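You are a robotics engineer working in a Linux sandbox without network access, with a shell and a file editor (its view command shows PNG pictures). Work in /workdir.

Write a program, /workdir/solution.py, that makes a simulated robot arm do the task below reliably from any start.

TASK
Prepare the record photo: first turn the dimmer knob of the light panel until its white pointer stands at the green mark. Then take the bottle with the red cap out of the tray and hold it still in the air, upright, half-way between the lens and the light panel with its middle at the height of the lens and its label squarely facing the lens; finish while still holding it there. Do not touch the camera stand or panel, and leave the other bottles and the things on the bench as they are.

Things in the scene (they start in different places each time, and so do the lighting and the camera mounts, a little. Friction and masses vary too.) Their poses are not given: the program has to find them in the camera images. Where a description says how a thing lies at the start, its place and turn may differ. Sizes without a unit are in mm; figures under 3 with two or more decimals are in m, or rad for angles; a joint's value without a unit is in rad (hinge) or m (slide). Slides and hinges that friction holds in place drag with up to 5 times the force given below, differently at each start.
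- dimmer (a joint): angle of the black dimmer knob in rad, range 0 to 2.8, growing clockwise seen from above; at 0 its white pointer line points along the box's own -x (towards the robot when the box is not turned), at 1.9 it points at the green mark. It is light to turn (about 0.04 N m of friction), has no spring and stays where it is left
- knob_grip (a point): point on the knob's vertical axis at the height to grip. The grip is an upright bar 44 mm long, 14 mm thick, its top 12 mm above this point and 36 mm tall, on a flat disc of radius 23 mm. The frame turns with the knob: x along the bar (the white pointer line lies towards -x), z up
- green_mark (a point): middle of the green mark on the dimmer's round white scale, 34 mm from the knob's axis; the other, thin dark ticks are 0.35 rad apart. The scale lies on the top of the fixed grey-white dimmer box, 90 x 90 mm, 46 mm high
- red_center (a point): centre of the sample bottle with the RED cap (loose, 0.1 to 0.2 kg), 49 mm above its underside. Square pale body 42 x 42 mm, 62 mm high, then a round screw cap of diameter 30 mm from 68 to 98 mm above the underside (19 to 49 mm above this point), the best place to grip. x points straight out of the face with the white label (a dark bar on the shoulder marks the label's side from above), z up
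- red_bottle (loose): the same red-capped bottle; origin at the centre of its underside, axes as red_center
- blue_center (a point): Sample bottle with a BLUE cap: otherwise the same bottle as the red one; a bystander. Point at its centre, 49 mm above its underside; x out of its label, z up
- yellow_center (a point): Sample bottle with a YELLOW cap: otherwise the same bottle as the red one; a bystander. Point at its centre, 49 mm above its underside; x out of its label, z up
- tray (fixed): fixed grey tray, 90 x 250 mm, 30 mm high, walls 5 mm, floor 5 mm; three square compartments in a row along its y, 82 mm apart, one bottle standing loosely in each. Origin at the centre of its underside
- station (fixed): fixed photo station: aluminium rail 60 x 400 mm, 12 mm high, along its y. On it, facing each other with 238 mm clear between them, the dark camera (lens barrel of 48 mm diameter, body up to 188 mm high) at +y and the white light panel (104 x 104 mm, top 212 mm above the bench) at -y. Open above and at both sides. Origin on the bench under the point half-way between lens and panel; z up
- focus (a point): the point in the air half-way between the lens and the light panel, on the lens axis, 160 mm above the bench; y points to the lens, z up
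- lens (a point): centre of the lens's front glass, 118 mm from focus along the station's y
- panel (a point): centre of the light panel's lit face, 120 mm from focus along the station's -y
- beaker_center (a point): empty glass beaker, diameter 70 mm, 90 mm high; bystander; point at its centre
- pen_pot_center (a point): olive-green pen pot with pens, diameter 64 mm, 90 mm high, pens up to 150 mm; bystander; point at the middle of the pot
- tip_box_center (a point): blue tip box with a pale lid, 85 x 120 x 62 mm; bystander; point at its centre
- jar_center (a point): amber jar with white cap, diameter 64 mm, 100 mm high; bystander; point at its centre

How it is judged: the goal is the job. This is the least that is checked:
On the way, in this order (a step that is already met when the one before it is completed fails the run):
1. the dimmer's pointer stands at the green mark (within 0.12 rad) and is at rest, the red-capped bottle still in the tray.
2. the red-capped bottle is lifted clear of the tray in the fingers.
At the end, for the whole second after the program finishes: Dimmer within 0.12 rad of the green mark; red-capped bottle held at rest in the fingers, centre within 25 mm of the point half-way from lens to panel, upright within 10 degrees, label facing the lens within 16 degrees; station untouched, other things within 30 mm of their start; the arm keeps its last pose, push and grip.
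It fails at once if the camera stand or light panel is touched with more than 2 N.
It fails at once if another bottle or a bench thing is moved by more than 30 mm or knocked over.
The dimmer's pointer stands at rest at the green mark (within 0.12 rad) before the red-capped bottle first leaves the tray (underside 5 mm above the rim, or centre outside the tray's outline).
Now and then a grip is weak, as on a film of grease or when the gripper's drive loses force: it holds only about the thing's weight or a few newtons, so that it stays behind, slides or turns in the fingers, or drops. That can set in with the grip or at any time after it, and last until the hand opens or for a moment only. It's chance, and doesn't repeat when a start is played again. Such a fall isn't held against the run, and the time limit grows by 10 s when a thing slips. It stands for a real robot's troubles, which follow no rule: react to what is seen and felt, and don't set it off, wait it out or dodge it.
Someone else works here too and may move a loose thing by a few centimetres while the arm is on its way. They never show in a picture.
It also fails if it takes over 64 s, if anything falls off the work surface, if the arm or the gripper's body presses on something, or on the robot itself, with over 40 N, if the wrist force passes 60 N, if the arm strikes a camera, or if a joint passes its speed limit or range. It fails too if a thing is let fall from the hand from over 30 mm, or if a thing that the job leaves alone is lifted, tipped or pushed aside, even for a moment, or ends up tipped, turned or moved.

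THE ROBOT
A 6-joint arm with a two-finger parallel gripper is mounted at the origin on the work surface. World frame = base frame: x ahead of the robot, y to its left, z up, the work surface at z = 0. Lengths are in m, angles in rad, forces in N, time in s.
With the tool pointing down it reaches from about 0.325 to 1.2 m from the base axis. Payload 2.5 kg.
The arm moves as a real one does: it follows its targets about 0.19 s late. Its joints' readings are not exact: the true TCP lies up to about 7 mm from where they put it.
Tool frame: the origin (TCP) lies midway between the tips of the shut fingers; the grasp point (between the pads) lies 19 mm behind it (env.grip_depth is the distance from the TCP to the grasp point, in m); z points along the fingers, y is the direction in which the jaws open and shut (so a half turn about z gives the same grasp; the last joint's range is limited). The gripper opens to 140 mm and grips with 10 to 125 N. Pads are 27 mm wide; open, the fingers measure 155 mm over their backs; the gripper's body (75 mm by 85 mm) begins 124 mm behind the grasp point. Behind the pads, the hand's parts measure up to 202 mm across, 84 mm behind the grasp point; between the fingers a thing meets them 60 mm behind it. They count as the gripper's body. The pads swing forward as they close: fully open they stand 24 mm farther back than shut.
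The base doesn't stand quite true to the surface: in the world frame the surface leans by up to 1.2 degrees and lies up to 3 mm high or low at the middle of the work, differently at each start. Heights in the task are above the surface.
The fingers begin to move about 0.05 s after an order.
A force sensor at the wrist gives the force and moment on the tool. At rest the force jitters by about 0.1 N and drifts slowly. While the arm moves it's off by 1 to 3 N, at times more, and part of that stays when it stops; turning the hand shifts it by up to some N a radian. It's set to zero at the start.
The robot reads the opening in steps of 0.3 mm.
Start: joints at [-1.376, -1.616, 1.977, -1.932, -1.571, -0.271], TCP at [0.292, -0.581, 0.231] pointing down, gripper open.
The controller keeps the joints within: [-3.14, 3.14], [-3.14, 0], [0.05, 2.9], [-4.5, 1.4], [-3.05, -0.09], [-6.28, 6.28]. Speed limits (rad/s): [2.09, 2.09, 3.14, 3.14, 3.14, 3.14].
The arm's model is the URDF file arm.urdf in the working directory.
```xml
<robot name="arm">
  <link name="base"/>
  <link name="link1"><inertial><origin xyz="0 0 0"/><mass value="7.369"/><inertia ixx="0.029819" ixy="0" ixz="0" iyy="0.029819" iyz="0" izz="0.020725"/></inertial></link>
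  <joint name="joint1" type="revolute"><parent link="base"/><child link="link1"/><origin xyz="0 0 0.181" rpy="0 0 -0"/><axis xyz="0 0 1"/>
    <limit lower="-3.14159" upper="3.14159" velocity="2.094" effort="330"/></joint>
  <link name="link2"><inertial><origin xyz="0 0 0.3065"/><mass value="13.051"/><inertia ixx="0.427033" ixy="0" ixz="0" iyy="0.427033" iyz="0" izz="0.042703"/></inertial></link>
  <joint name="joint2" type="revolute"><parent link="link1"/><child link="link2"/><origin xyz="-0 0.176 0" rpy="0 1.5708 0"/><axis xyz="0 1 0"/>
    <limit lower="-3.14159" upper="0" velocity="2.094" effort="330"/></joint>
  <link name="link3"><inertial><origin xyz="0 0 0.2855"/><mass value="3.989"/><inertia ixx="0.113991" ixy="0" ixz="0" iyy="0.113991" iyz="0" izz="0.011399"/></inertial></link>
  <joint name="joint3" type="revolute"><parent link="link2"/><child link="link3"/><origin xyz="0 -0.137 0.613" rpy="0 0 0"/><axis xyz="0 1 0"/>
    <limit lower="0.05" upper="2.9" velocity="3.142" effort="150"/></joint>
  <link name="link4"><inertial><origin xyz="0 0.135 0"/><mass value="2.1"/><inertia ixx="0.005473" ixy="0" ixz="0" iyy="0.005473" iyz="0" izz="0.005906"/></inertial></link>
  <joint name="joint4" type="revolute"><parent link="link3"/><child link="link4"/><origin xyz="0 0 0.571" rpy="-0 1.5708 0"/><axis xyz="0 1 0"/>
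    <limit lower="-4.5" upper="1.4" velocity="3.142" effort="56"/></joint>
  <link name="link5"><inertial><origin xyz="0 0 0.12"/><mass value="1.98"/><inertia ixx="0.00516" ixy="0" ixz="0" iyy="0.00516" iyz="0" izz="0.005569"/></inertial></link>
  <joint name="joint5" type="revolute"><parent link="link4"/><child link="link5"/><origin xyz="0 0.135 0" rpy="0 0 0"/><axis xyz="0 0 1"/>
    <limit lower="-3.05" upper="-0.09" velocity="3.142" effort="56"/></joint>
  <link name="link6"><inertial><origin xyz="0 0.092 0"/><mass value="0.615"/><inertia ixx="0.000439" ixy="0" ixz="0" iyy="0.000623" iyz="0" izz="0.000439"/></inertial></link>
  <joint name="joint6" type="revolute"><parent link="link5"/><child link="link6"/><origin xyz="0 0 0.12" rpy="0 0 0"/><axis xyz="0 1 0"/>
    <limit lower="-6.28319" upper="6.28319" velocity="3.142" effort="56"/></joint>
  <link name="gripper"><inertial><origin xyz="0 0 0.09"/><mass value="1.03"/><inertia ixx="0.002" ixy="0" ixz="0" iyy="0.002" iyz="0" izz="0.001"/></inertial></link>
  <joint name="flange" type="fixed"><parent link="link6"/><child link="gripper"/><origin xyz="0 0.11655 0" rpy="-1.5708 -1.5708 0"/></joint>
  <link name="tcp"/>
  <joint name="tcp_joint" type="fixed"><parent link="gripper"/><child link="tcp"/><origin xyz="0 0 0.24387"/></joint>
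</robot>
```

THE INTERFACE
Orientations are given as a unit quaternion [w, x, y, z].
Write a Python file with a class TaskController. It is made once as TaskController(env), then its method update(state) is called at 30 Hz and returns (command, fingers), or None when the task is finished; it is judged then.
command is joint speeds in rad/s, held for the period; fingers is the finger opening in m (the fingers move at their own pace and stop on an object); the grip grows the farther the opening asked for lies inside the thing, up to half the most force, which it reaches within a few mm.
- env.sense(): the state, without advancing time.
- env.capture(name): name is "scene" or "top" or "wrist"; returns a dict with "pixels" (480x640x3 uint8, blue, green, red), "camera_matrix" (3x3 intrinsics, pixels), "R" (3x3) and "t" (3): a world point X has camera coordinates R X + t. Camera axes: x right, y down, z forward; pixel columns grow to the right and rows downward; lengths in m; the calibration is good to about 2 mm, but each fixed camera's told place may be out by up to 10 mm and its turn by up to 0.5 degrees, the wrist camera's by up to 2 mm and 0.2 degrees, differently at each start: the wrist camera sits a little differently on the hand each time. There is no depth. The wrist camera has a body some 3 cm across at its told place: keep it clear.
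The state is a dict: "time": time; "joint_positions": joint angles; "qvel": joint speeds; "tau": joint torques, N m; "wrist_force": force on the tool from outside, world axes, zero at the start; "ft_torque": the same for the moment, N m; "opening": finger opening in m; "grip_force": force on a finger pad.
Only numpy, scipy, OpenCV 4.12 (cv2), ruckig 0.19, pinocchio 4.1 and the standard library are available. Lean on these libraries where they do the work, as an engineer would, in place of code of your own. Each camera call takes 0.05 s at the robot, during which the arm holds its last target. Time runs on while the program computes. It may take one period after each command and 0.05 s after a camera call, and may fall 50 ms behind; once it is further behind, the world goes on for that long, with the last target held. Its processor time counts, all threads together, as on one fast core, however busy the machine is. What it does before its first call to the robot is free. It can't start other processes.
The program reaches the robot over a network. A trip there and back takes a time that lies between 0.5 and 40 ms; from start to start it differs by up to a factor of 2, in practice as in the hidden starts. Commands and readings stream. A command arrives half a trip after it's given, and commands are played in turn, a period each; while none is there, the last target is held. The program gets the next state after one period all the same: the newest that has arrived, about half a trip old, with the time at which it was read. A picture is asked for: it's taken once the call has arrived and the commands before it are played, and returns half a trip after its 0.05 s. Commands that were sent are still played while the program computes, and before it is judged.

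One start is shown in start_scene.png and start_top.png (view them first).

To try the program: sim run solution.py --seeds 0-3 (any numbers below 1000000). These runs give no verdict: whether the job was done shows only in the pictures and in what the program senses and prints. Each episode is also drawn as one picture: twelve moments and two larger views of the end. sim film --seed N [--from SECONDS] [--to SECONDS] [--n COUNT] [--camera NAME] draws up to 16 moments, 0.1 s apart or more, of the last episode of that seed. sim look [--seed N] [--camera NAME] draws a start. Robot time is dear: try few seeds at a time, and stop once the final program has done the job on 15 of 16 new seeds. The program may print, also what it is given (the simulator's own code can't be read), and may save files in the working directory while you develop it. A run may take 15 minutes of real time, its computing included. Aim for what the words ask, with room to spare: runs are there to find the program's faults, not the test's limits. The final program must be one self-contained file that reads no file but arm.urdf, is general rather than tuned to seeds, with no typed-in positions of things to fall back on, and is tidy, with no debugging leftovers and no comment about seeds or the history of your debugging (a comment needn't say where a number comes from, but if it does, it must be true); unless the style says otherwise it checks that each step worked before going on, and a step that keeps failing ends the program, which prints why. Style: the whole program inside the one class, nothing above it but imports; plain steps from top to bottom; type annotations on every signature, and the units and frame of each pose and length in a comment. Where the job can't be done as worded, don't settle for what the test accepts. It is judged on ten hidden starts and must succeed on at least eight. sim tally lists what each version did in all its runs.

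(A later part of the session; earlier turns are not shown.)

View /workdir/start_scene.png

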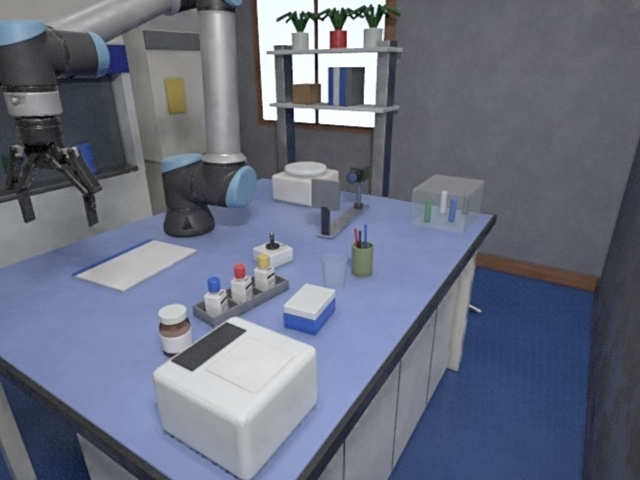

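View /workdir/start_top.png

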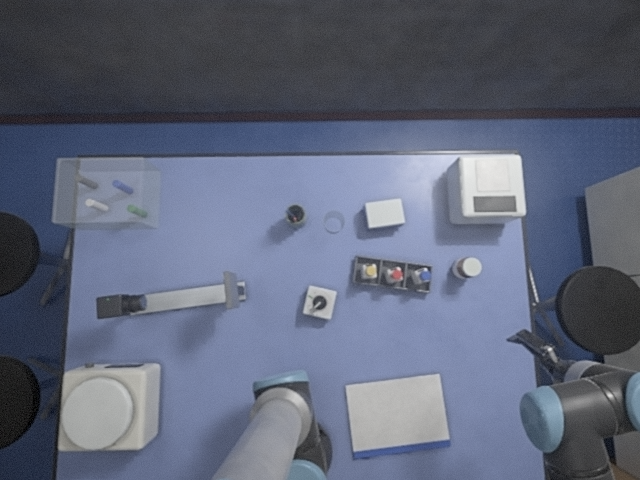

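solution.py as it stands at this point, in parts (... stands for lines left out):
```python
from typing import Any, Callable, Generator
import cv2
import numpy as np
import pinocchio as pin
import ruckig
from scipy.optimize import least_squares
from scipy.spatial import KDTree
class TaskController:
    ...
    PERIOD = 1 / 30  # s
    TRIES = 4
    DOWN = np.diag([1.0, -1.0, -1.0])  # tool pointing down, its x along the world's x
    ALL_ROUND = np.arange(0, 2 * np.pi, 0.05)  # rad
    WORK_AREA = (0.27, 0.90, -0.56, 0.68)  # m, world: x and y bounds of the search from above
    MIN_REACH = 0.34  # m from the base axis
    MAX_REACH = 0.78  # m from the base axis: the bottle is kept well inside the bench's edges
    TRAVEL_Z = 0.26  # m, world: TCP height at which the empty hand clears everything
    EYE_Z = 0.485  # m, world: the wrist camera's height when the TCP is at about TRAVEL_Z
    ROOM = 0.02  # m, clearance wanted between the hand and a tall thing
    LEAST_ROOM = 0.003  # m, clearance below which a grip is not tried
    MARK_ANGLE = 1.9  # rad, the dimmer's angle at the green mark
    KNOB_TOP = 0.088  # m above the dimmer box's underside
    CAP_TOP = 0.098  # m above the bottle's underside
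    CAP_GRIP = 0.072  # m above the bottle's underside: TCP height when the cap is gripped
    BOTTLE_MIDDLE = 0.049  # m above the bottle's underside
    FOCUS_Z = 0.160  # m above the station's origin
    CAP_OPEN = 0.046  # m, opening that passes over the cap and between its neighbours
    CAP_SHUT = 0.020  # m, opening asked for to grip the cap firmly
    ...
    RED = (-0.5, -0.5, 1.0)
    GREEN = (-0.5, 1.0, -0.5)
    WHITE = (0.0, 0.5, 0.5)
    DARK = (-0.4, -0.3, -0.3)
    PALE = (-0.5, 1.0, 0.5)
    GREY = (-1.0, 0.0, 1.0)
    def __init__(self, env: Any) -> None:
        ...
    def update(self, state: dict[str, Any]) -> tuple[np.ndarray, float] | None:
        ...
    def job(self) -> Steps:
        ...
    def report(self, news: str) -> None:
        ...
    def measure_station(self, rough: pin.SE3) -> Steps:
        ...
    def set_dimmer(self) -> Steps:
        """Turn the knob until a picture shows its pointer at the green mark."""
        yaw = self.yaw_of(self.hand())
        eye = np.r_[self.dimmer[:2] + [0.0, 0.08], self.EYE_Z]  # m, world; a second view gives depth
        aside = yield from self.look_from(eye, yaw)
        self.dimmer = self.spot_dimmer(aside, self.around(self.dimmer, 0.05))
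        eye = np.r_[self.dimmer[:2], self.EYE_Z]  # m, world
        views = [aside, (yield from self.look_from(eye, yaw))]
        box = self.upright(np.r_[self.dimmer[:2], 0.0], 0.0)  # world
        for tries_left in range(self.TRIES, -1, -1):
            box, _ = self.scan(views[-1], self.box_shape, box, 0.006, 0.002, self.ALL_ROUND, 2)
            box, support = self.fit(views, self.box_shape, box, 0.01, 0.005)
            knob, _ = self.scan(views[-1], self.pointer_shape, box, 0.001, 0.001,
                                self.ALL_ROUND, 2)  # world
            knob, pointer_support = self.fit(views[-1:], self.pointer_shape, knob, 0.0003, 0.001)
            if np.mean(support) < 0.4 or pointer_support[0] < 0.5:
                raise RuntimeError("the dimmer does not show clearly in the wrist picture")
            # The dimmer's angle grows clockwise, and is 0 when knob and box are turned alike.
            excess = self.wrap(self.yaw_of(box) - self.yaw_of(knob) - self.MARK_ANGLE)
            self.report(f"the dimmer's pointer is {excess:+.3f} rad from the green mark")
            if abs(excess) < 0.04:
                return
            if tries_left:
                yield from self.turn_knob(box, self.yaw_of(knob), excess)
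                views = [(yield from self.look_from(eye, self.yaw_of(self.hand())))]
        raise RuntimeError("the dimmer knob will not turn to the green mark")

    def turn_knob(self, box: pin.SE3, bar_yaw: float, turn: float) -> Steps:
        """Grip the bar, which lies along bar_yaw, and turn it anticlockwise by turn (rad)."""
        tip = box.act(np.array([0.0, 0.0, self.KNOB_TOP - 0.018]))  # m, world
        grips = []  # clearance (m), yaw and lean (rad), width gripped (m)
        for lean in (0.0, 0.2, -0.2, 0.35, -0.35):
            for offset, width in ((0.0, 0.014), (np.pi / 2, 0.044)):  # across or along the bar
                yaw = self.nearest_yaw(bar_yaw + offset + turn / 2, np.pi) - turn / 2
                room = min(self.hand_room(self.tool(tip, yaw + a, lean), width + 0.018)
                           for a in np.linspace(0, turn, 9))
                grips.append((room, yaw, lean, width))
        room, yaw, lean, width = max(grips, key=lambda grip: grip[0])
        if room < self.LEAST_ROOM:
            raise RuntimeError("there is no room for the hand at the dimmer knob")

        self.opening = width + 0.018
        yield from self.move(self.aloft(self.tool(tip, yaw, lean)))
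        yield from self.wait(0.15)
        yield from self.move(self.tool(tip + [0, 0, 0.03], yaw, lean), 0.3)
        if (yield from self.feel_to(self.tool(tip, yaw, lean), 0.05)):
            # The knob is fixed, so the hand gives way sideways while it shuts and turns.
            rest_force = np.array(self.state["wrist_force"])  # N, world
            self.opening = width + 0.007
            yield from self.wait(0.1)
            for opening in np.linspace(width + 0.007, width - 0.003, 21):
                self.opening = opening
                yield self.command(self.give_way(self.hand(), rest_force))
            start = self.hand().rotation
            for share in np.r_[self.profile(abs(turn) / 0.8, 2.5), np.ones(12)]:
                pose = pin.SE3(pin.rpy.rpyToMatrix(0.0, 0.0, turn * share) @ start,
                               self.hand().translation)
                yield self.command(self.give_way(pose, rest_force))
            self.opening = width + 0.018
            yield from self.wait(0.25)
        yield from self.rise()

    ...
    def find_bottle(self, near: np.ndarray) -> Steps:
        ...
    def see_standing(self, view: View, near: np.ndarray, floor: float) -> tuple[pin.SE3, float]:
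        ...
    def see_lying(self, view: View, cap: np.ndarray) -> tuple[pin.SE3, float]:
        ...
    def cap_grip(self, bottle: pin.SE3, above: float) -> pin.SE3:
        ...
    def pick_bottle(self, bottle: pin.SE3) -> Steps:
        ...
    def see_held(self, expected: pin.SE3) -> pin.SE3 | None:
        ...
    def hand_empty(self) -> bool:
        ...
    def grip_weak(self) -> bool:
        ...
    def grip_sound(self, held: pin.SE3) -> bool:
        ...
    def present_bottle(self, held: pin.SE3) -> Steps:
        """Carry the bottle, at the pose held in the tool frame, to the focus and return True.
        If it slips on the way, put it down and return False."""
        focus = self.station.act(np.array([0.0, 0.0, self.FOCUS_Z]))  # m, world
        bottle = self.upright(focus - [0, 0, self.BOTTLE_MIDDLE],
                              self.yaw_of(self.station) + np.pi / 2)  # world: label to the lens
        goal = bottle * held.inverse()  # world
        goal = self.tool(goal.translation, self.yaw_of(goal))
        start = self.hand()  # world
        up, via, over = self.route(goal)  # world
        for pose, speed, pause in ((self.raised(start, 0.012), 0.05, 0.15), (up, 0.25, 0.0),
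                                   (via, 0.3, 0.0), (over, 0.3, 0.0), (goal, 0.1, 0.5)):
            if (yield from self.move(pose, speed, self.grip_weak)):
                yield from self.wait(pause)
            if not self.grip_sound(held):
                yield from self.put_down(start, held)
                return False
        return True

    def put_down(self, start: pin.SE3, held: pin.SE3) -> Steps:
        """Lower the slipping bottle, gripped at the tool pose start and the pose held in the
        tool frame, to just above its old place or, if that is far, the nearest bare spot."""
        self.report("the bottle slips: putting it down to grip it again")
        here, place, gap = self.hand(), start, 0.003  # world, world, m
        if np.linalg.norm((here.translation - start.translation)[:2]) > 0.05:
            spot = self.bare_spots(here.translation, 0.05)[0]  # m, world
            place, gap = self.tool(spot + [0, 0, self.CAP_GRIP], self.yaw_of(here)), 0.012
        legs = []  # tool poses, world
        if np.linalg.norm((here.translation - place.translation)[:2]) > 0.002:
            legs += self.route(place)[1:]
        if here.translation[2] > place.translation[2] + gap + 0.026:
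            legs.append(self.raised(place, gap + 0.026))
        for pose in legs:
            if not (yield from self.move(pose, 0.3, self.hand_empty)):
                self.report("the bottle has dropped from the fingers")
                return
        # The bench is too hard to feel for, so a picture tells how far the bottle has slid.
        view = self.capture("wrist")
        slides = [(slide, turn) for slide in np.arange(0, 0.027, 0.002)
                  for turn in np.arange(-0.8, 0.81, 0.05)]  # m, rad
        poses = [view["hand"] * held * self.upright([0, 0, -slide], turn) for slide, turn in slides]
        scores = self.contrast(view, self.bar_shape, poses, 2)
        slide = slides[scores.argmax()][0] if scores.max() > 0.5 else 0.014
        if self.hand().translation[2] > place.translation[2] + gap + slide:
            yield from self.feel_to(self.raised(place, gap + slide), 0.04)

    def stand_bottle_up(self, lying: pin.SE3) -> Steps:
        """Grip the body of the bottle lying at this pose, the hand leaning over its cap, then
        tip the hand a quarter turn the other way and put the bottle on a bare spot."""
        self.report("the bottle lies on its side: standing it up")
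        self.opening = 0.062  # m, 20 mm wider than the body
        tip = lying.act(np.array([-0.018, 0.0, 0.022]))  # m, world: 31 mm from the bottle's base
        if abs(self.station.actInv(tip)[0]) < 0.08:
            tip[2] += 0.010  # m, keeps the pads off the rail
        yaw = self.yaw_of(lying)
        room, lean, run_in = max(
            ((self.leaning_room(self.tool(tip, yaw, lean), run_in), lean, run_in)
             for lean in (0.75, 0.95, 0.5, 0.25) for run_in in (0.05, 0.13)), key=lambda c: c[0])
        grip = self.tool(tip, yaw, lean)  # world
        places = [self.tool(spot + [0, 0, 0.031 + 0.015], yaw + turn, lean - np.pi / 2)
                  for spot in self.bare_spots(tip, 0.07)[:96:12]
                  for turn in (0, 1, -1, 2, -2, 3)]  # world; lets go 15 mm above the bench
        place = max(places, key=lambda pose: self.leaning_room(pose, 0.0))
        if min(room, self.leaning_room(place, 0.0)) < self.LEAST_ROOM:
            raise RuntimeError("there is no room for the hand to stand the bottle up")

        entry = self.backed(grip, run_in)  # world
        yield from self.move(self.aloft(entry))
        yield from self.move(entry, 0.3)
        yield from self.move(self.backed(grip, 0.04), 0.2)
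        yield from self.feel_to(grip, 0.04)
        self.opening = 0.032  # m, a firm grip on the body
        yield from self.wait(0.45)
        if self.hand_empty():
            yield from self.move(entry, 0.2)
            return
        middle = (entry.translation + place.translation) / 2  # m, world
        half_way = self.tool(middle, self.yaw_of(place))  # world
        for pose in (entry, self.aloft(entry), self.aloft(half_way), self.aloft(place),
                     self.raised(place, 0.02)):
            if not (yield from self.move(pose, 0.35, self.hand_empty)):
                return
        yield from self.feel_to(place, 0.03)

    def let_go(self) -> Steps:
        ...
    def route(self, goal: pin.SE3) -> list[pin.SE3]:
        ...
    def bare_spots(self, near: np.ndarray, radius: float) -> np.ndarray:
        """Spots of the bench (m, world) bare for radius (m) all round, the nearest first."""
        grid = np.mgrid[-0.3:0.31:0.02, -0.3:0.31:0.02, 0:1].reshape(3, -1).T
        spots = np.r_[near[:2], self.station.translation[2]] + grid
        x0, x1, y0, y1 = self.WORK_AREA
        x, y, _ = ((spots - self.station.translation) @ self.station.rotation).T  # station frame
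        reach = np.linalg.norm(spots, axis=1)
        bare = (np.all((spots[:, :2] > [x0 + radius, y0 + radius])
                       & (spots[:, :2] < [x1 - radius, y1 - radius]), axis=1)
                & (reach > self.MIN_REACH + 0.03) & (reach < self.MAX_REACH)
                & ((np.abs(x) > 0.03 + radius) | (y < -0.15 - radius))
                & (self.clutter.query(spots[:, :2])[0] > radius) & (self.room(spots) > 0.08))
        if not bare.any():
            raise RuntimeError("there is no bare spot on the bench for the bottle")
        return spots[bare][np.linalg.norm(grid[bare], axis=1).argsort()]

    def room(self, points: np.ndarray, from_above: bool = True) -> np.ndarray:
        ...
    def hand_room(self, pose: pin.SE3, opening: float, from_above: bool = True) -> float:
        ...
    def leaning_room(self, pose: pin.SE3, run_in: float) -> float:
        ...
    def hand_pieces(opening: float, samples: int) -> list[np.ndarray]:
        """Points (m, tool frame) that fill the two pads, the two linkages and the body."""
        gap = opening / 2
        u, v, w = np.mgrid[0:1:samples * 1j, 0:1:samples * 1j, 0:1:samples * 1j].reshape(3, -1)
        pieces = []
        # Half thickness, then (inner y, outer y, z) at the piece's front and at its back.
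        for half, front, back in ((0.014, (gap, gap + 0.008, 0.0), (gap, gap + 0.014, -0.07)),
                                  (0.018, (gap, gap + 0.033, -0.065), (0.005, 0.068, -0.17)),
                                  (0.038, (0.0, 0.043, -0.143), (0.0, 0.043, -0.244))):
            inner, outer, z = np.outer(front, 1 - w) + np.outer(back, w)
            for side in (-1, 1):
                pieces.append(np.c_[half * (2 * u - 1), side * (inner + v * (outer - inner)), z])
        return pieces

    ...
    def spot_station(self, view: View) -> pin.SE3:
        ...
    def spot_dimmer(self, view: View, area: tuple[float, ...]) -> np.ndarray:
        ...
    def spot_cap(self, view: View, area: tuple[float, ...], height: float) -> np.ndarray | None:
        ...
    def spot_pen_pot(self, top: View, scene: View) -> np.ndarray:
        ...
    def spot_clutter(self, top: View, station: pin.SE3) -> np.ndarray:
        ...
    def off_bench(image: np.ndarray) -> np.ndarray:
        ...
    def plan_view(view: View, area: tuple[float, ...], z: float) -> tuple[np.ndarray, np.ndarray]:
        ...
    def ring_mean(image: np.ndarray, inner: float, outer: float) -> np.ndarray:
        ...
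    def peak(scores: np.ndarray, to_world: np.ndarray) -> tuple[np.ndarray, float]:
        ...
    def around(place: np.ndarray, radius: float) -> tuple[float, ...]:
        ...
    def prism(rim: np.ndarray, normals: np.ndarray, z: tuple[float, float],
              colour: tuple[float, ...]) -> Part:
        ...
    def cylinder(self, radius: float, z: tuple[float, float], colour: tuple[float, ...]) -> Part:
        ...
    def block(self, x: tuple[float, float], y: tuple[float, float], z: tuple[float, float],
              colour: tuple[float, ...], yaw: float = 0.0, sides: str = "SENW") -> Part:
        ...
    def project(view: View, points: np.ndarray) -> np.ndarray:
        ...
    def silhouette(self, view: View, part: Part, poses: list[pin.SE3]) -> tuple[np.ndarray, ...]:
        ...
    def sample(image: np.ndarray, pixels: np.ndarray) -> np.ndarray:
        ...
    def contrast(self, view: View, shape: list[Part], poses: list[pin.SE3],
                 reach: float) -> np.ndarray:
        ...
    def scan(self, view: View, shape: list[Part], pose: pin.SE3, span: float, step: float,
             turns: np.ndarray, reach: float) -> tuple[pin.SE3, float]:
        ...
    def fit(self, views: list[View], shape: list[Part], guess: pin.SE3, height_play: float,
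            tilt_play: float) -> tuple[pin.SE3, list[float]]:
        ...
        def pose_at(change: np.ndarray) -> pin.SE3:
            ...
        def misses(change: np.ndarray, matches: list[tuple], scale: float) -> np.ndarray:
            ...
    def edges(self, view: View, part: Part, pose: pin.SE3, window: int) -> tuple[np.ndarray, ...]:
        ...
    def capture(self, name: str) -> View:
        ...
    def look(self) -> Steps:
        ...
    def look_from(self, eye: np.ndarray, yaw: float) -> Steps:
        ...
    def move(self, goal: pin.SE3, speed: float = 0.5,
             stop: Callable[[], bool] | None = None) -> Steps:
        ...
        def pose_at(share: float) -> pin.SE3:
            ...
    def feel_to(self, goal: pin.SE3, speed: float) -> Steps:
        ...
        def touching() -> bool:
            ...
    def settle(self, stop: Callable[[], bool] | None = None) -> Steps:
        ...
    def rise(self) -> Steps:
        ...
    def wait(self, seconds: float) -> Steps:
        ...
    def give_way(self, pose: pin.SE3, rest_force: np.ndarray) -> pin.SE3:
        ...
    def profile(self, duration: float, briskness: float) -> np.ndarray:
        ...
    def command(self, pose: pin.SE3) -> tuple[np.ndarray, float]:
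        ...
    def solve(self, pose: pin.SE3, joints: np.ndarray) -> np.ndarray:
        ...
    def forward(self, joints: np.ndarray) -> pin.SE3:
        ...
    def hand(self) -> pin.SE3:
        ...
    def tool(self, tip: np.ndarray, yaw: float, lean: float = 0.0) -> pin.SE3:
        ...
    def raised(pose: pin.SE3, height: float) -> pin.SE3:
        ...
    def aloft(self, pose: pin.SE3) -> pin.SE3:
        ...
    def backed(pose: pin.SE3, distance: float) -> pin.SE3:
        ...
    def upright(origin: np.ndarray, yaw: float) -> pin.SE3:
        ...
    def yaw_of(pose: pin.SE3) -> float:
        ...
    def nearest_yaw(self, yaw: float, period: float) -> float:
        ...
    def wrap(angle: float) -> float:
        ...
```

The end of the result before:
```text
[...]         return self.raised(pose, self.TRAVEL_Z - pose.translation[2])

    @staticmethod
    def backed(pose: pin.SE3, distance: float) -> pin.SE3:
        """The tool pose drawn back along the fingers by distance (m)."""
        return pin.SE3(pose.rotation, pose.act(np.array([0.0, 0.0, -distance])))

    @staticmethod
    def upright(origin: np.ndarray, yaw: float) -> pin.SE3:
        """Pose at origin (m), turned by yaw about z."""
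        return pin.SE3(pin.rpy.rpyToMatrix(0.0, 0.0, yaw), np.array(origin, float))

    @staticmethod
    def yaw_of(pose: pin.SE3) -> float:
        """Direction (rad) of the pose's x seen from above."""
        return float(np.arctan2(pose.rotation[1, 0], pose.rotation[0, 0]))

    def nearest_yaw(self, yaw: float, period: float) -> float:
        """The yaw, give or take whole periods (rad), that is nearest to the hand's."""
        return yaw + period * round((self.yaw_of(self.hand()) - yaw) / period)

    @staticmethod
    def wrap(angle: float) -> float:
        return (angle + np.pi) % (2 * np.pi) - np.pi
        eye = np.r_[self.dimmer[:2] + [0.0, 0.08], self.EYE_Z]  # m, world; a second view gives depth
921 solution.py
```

```bash
cd /workdir; python - <<'E'
exec(open('ed.py').read())
rep("# m, world; a second view gives depth","# m, world; for depth")
rep("if np.mean(support) < 0.4 or pointer_support[0] < 0.5:","if min(support) < 0.3 or pointer_support[0] < 0.5:")
rep("        gaps = []\n","        gaps = []  # m, to the panel, its post, the camera and the pens\n")
rep("        # Half thickness, then (inner","        # In m: half thickness, then (inner")
rep("        start = self.hand()\n        height","        start = self.hand()  # world\n        height")
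rep("        start = self.hand()\n        shift","        start = self.hand()  # world\n        shift")
rep("spots = np.r_[near[:2], self.station.translation[2]] + grid\n","spots = np.r_[near[:2], self.station.translation[2]] + grid  # m, world\n")
rep("        for pose, speed, pause in (","        # Each leg: tool pose (world), speed (m/s), pause before the grip is checked (s).\n        for pose, speed, pause in (")
rep("if scores.max() > 0.5 else 0.014\n","if scores.max() > 0.5 else 0.014  # m\n")
rep("        room, lean, run_in = max(\n","        room, lean, run_in = max(  # m, rad, m\n")
rep("        spots = [","        spots = [") if False else None
save()
E
cat > t4.py <<'E'
exec(open('off.py').read())
L=[];seen=set()
for f in sorted(glob.glob('d/run_*'))[1:]:
    r=pickle.load(open(f,'rb'))['views'];top=V(r[0]);sc=V(r[1]);p=T.spot_pen_pot(top,sc)
    k=tuple(p.round(2))
    if k in seen: continue
    seen.add(k);st=T.spot_station(top);cl=T.spot_clutter(top,st);im=r[0]['pixels'].copy()
    for q in T.project(top,np.c_[cl,np.full(len(cl),.04)]).astype(int)[::3]: im[q[1],q[0]]=(0,255,255)
    cv2.circle(im,tuple(T.project(top,p).astype(int).tolist()),16,(255,0,255),2);L.append(im[140:380,60:540])
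grid(L,4)
E
python t4.py; sim run solution.py --seeds 200-207
```

View /workdir/m0.png

```text
d/run_1799217796617458.pkl
seed 200: ran (30.82 s, 0.97 s of it while the program computed)
  peaks (forces smoothed over 0.04 s; joint_speed as a share of its limit): {'wrist_N': 8.72, 'joint_speed': 0.59}
  printed:
    7.6 s: the dimmer's pointer is -1.398 rad from the green mark
    16.9 s: the dimmer's pointer is -0.003 rad from the green mark
    29.5 s: the bottle is held still at the focus, its label to the lens
seed 201: ran (30.93 s, 1.01 s of it while the program computed)
  peaks (forces smoothed over 0.04 s; joint_speed as a share of its limit): {'wrist_N': 15.07, 'joint_speed': 0.59}
  printed:
    7.2 s: the dimmer's pointer is -0.780 rad from the green mark
    16.4 s: the dimmer's pointer is -0.002 rad from the green mark
    29.6 s: the bottle is held still at the focus, its label to the lens
seed 202: ran (37.83 s, 1.22 s of it while the program computed)
  peaks (forces smoothed over 0.04 s; joint_speed as a share of its limit): {'wrist_N': 6.66, 'joint_speed': 0.59}
  printed:
    7.2 s: the dimmer's pointer is -1.292 rad from the green mark
    16.6 s: the dimmer's pointer is +0.002 rad from the green mark
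    23.4 s: the bottle slips: putting it down to grip it again
    36.5 s: the bottle is held still at the focus, its label to the lens
seed 203: ran (31.33 s, 0.94 s of it while the program computed)
  peaks (forces smoothed over 0.04 s; joint_speed as a share of its limit): {'wrist_N': 12.11, 'joint_speed': 0.58}
  printed:
    7.4 s: the dimmer's pointer is -0.909 rad from the green mark
    16.9 s: the dimmer's pointer is -0.014 rad from the green mark
    30.0 s: the bottle is held still at the focus, its label to the lens
seed 204: ran (31.42 s, 1.03 s of it while the program computed)
  peaks (forces smoothed over 0.04 s; joint_speed as a share of its limit): {'wrist_N': 7.51, 'joint_speed': 0.59}
  printed:
    8.1 s: the dimmer's pointer is -0.725 rad from the green mark
    17.2 s: the dimmer's pointer is -0.002 rad from the green mark
    30.1 s: the bottle is held still at the focus, its label to the lens
seed 205: ran (30.41 s, 0.95 s of it while the program computed)
  peaks (forces smoothed over 0.04 s; joint_speed as a share of its limit): {'wrist_N': 19.66, 'joint_speed': 0.59}
  printed:
    7.3 s: the dimmer's pointer is -1.163 rad from the green mark
    16.5 s: the dimmer's pointer is +0.002 rad from the green mark
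    29.1 s: the bottle is held still at the focus, its label to the lens
seed 206: ran (37.47 s, 1.23 s of it while the program computed)
  peaks (forces smoothed over 0.04 s; joint_speed as a share of its limit): {'wrist_N': 12.06, 'joint_speed': 0.59}
  printed:
    7.1 s: the dimmer's pointer is -0.975 rad from the green mark
    16.1 s: the dimmer's pointer is -0.002 rad from the green mark
    23.0 s: the bottle slips: putting it down to grip it again
    36.1 s: the bottle is held still at the focus, its label to the lens
seed 207: ran (31.09 s, 0.8 s of it while the program computed)
  peaks (forces smoothed over 0.04 s; joint_speed as a share of its limit): {'wrist_N': 33.99, 'joint_speed': 0.59}
  printed:
    7.6 s: the dimmer's pointer is -0.956 rad from the green mark
    16.9 s: the dimmer's pointer is +0.002 rad from the green mark
    29.7 s: the bottle is held still at the focus, its label to the lens
seed 200 drawn, picture: /workdir/pics/film_30_200.png
seed 201 drawn, picture: /workdir/pics/film_30_201.png
seed 202 drawn, picture: /workdir/pics/film_30_202.png
seed 203 drawn, picture: /workdir/pics/film_30_203.png
seed 204 drawn, picture: /workdir/pics/film_30_204.png
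seed 205 drawn, picture: /workdir/pics/film_30_205.png
seed 206 drawn, picture: /workdir/pics/film_30_206.png
seed 207 drawn, picture: /workdir/pics/film_30_207.png
8 run
```

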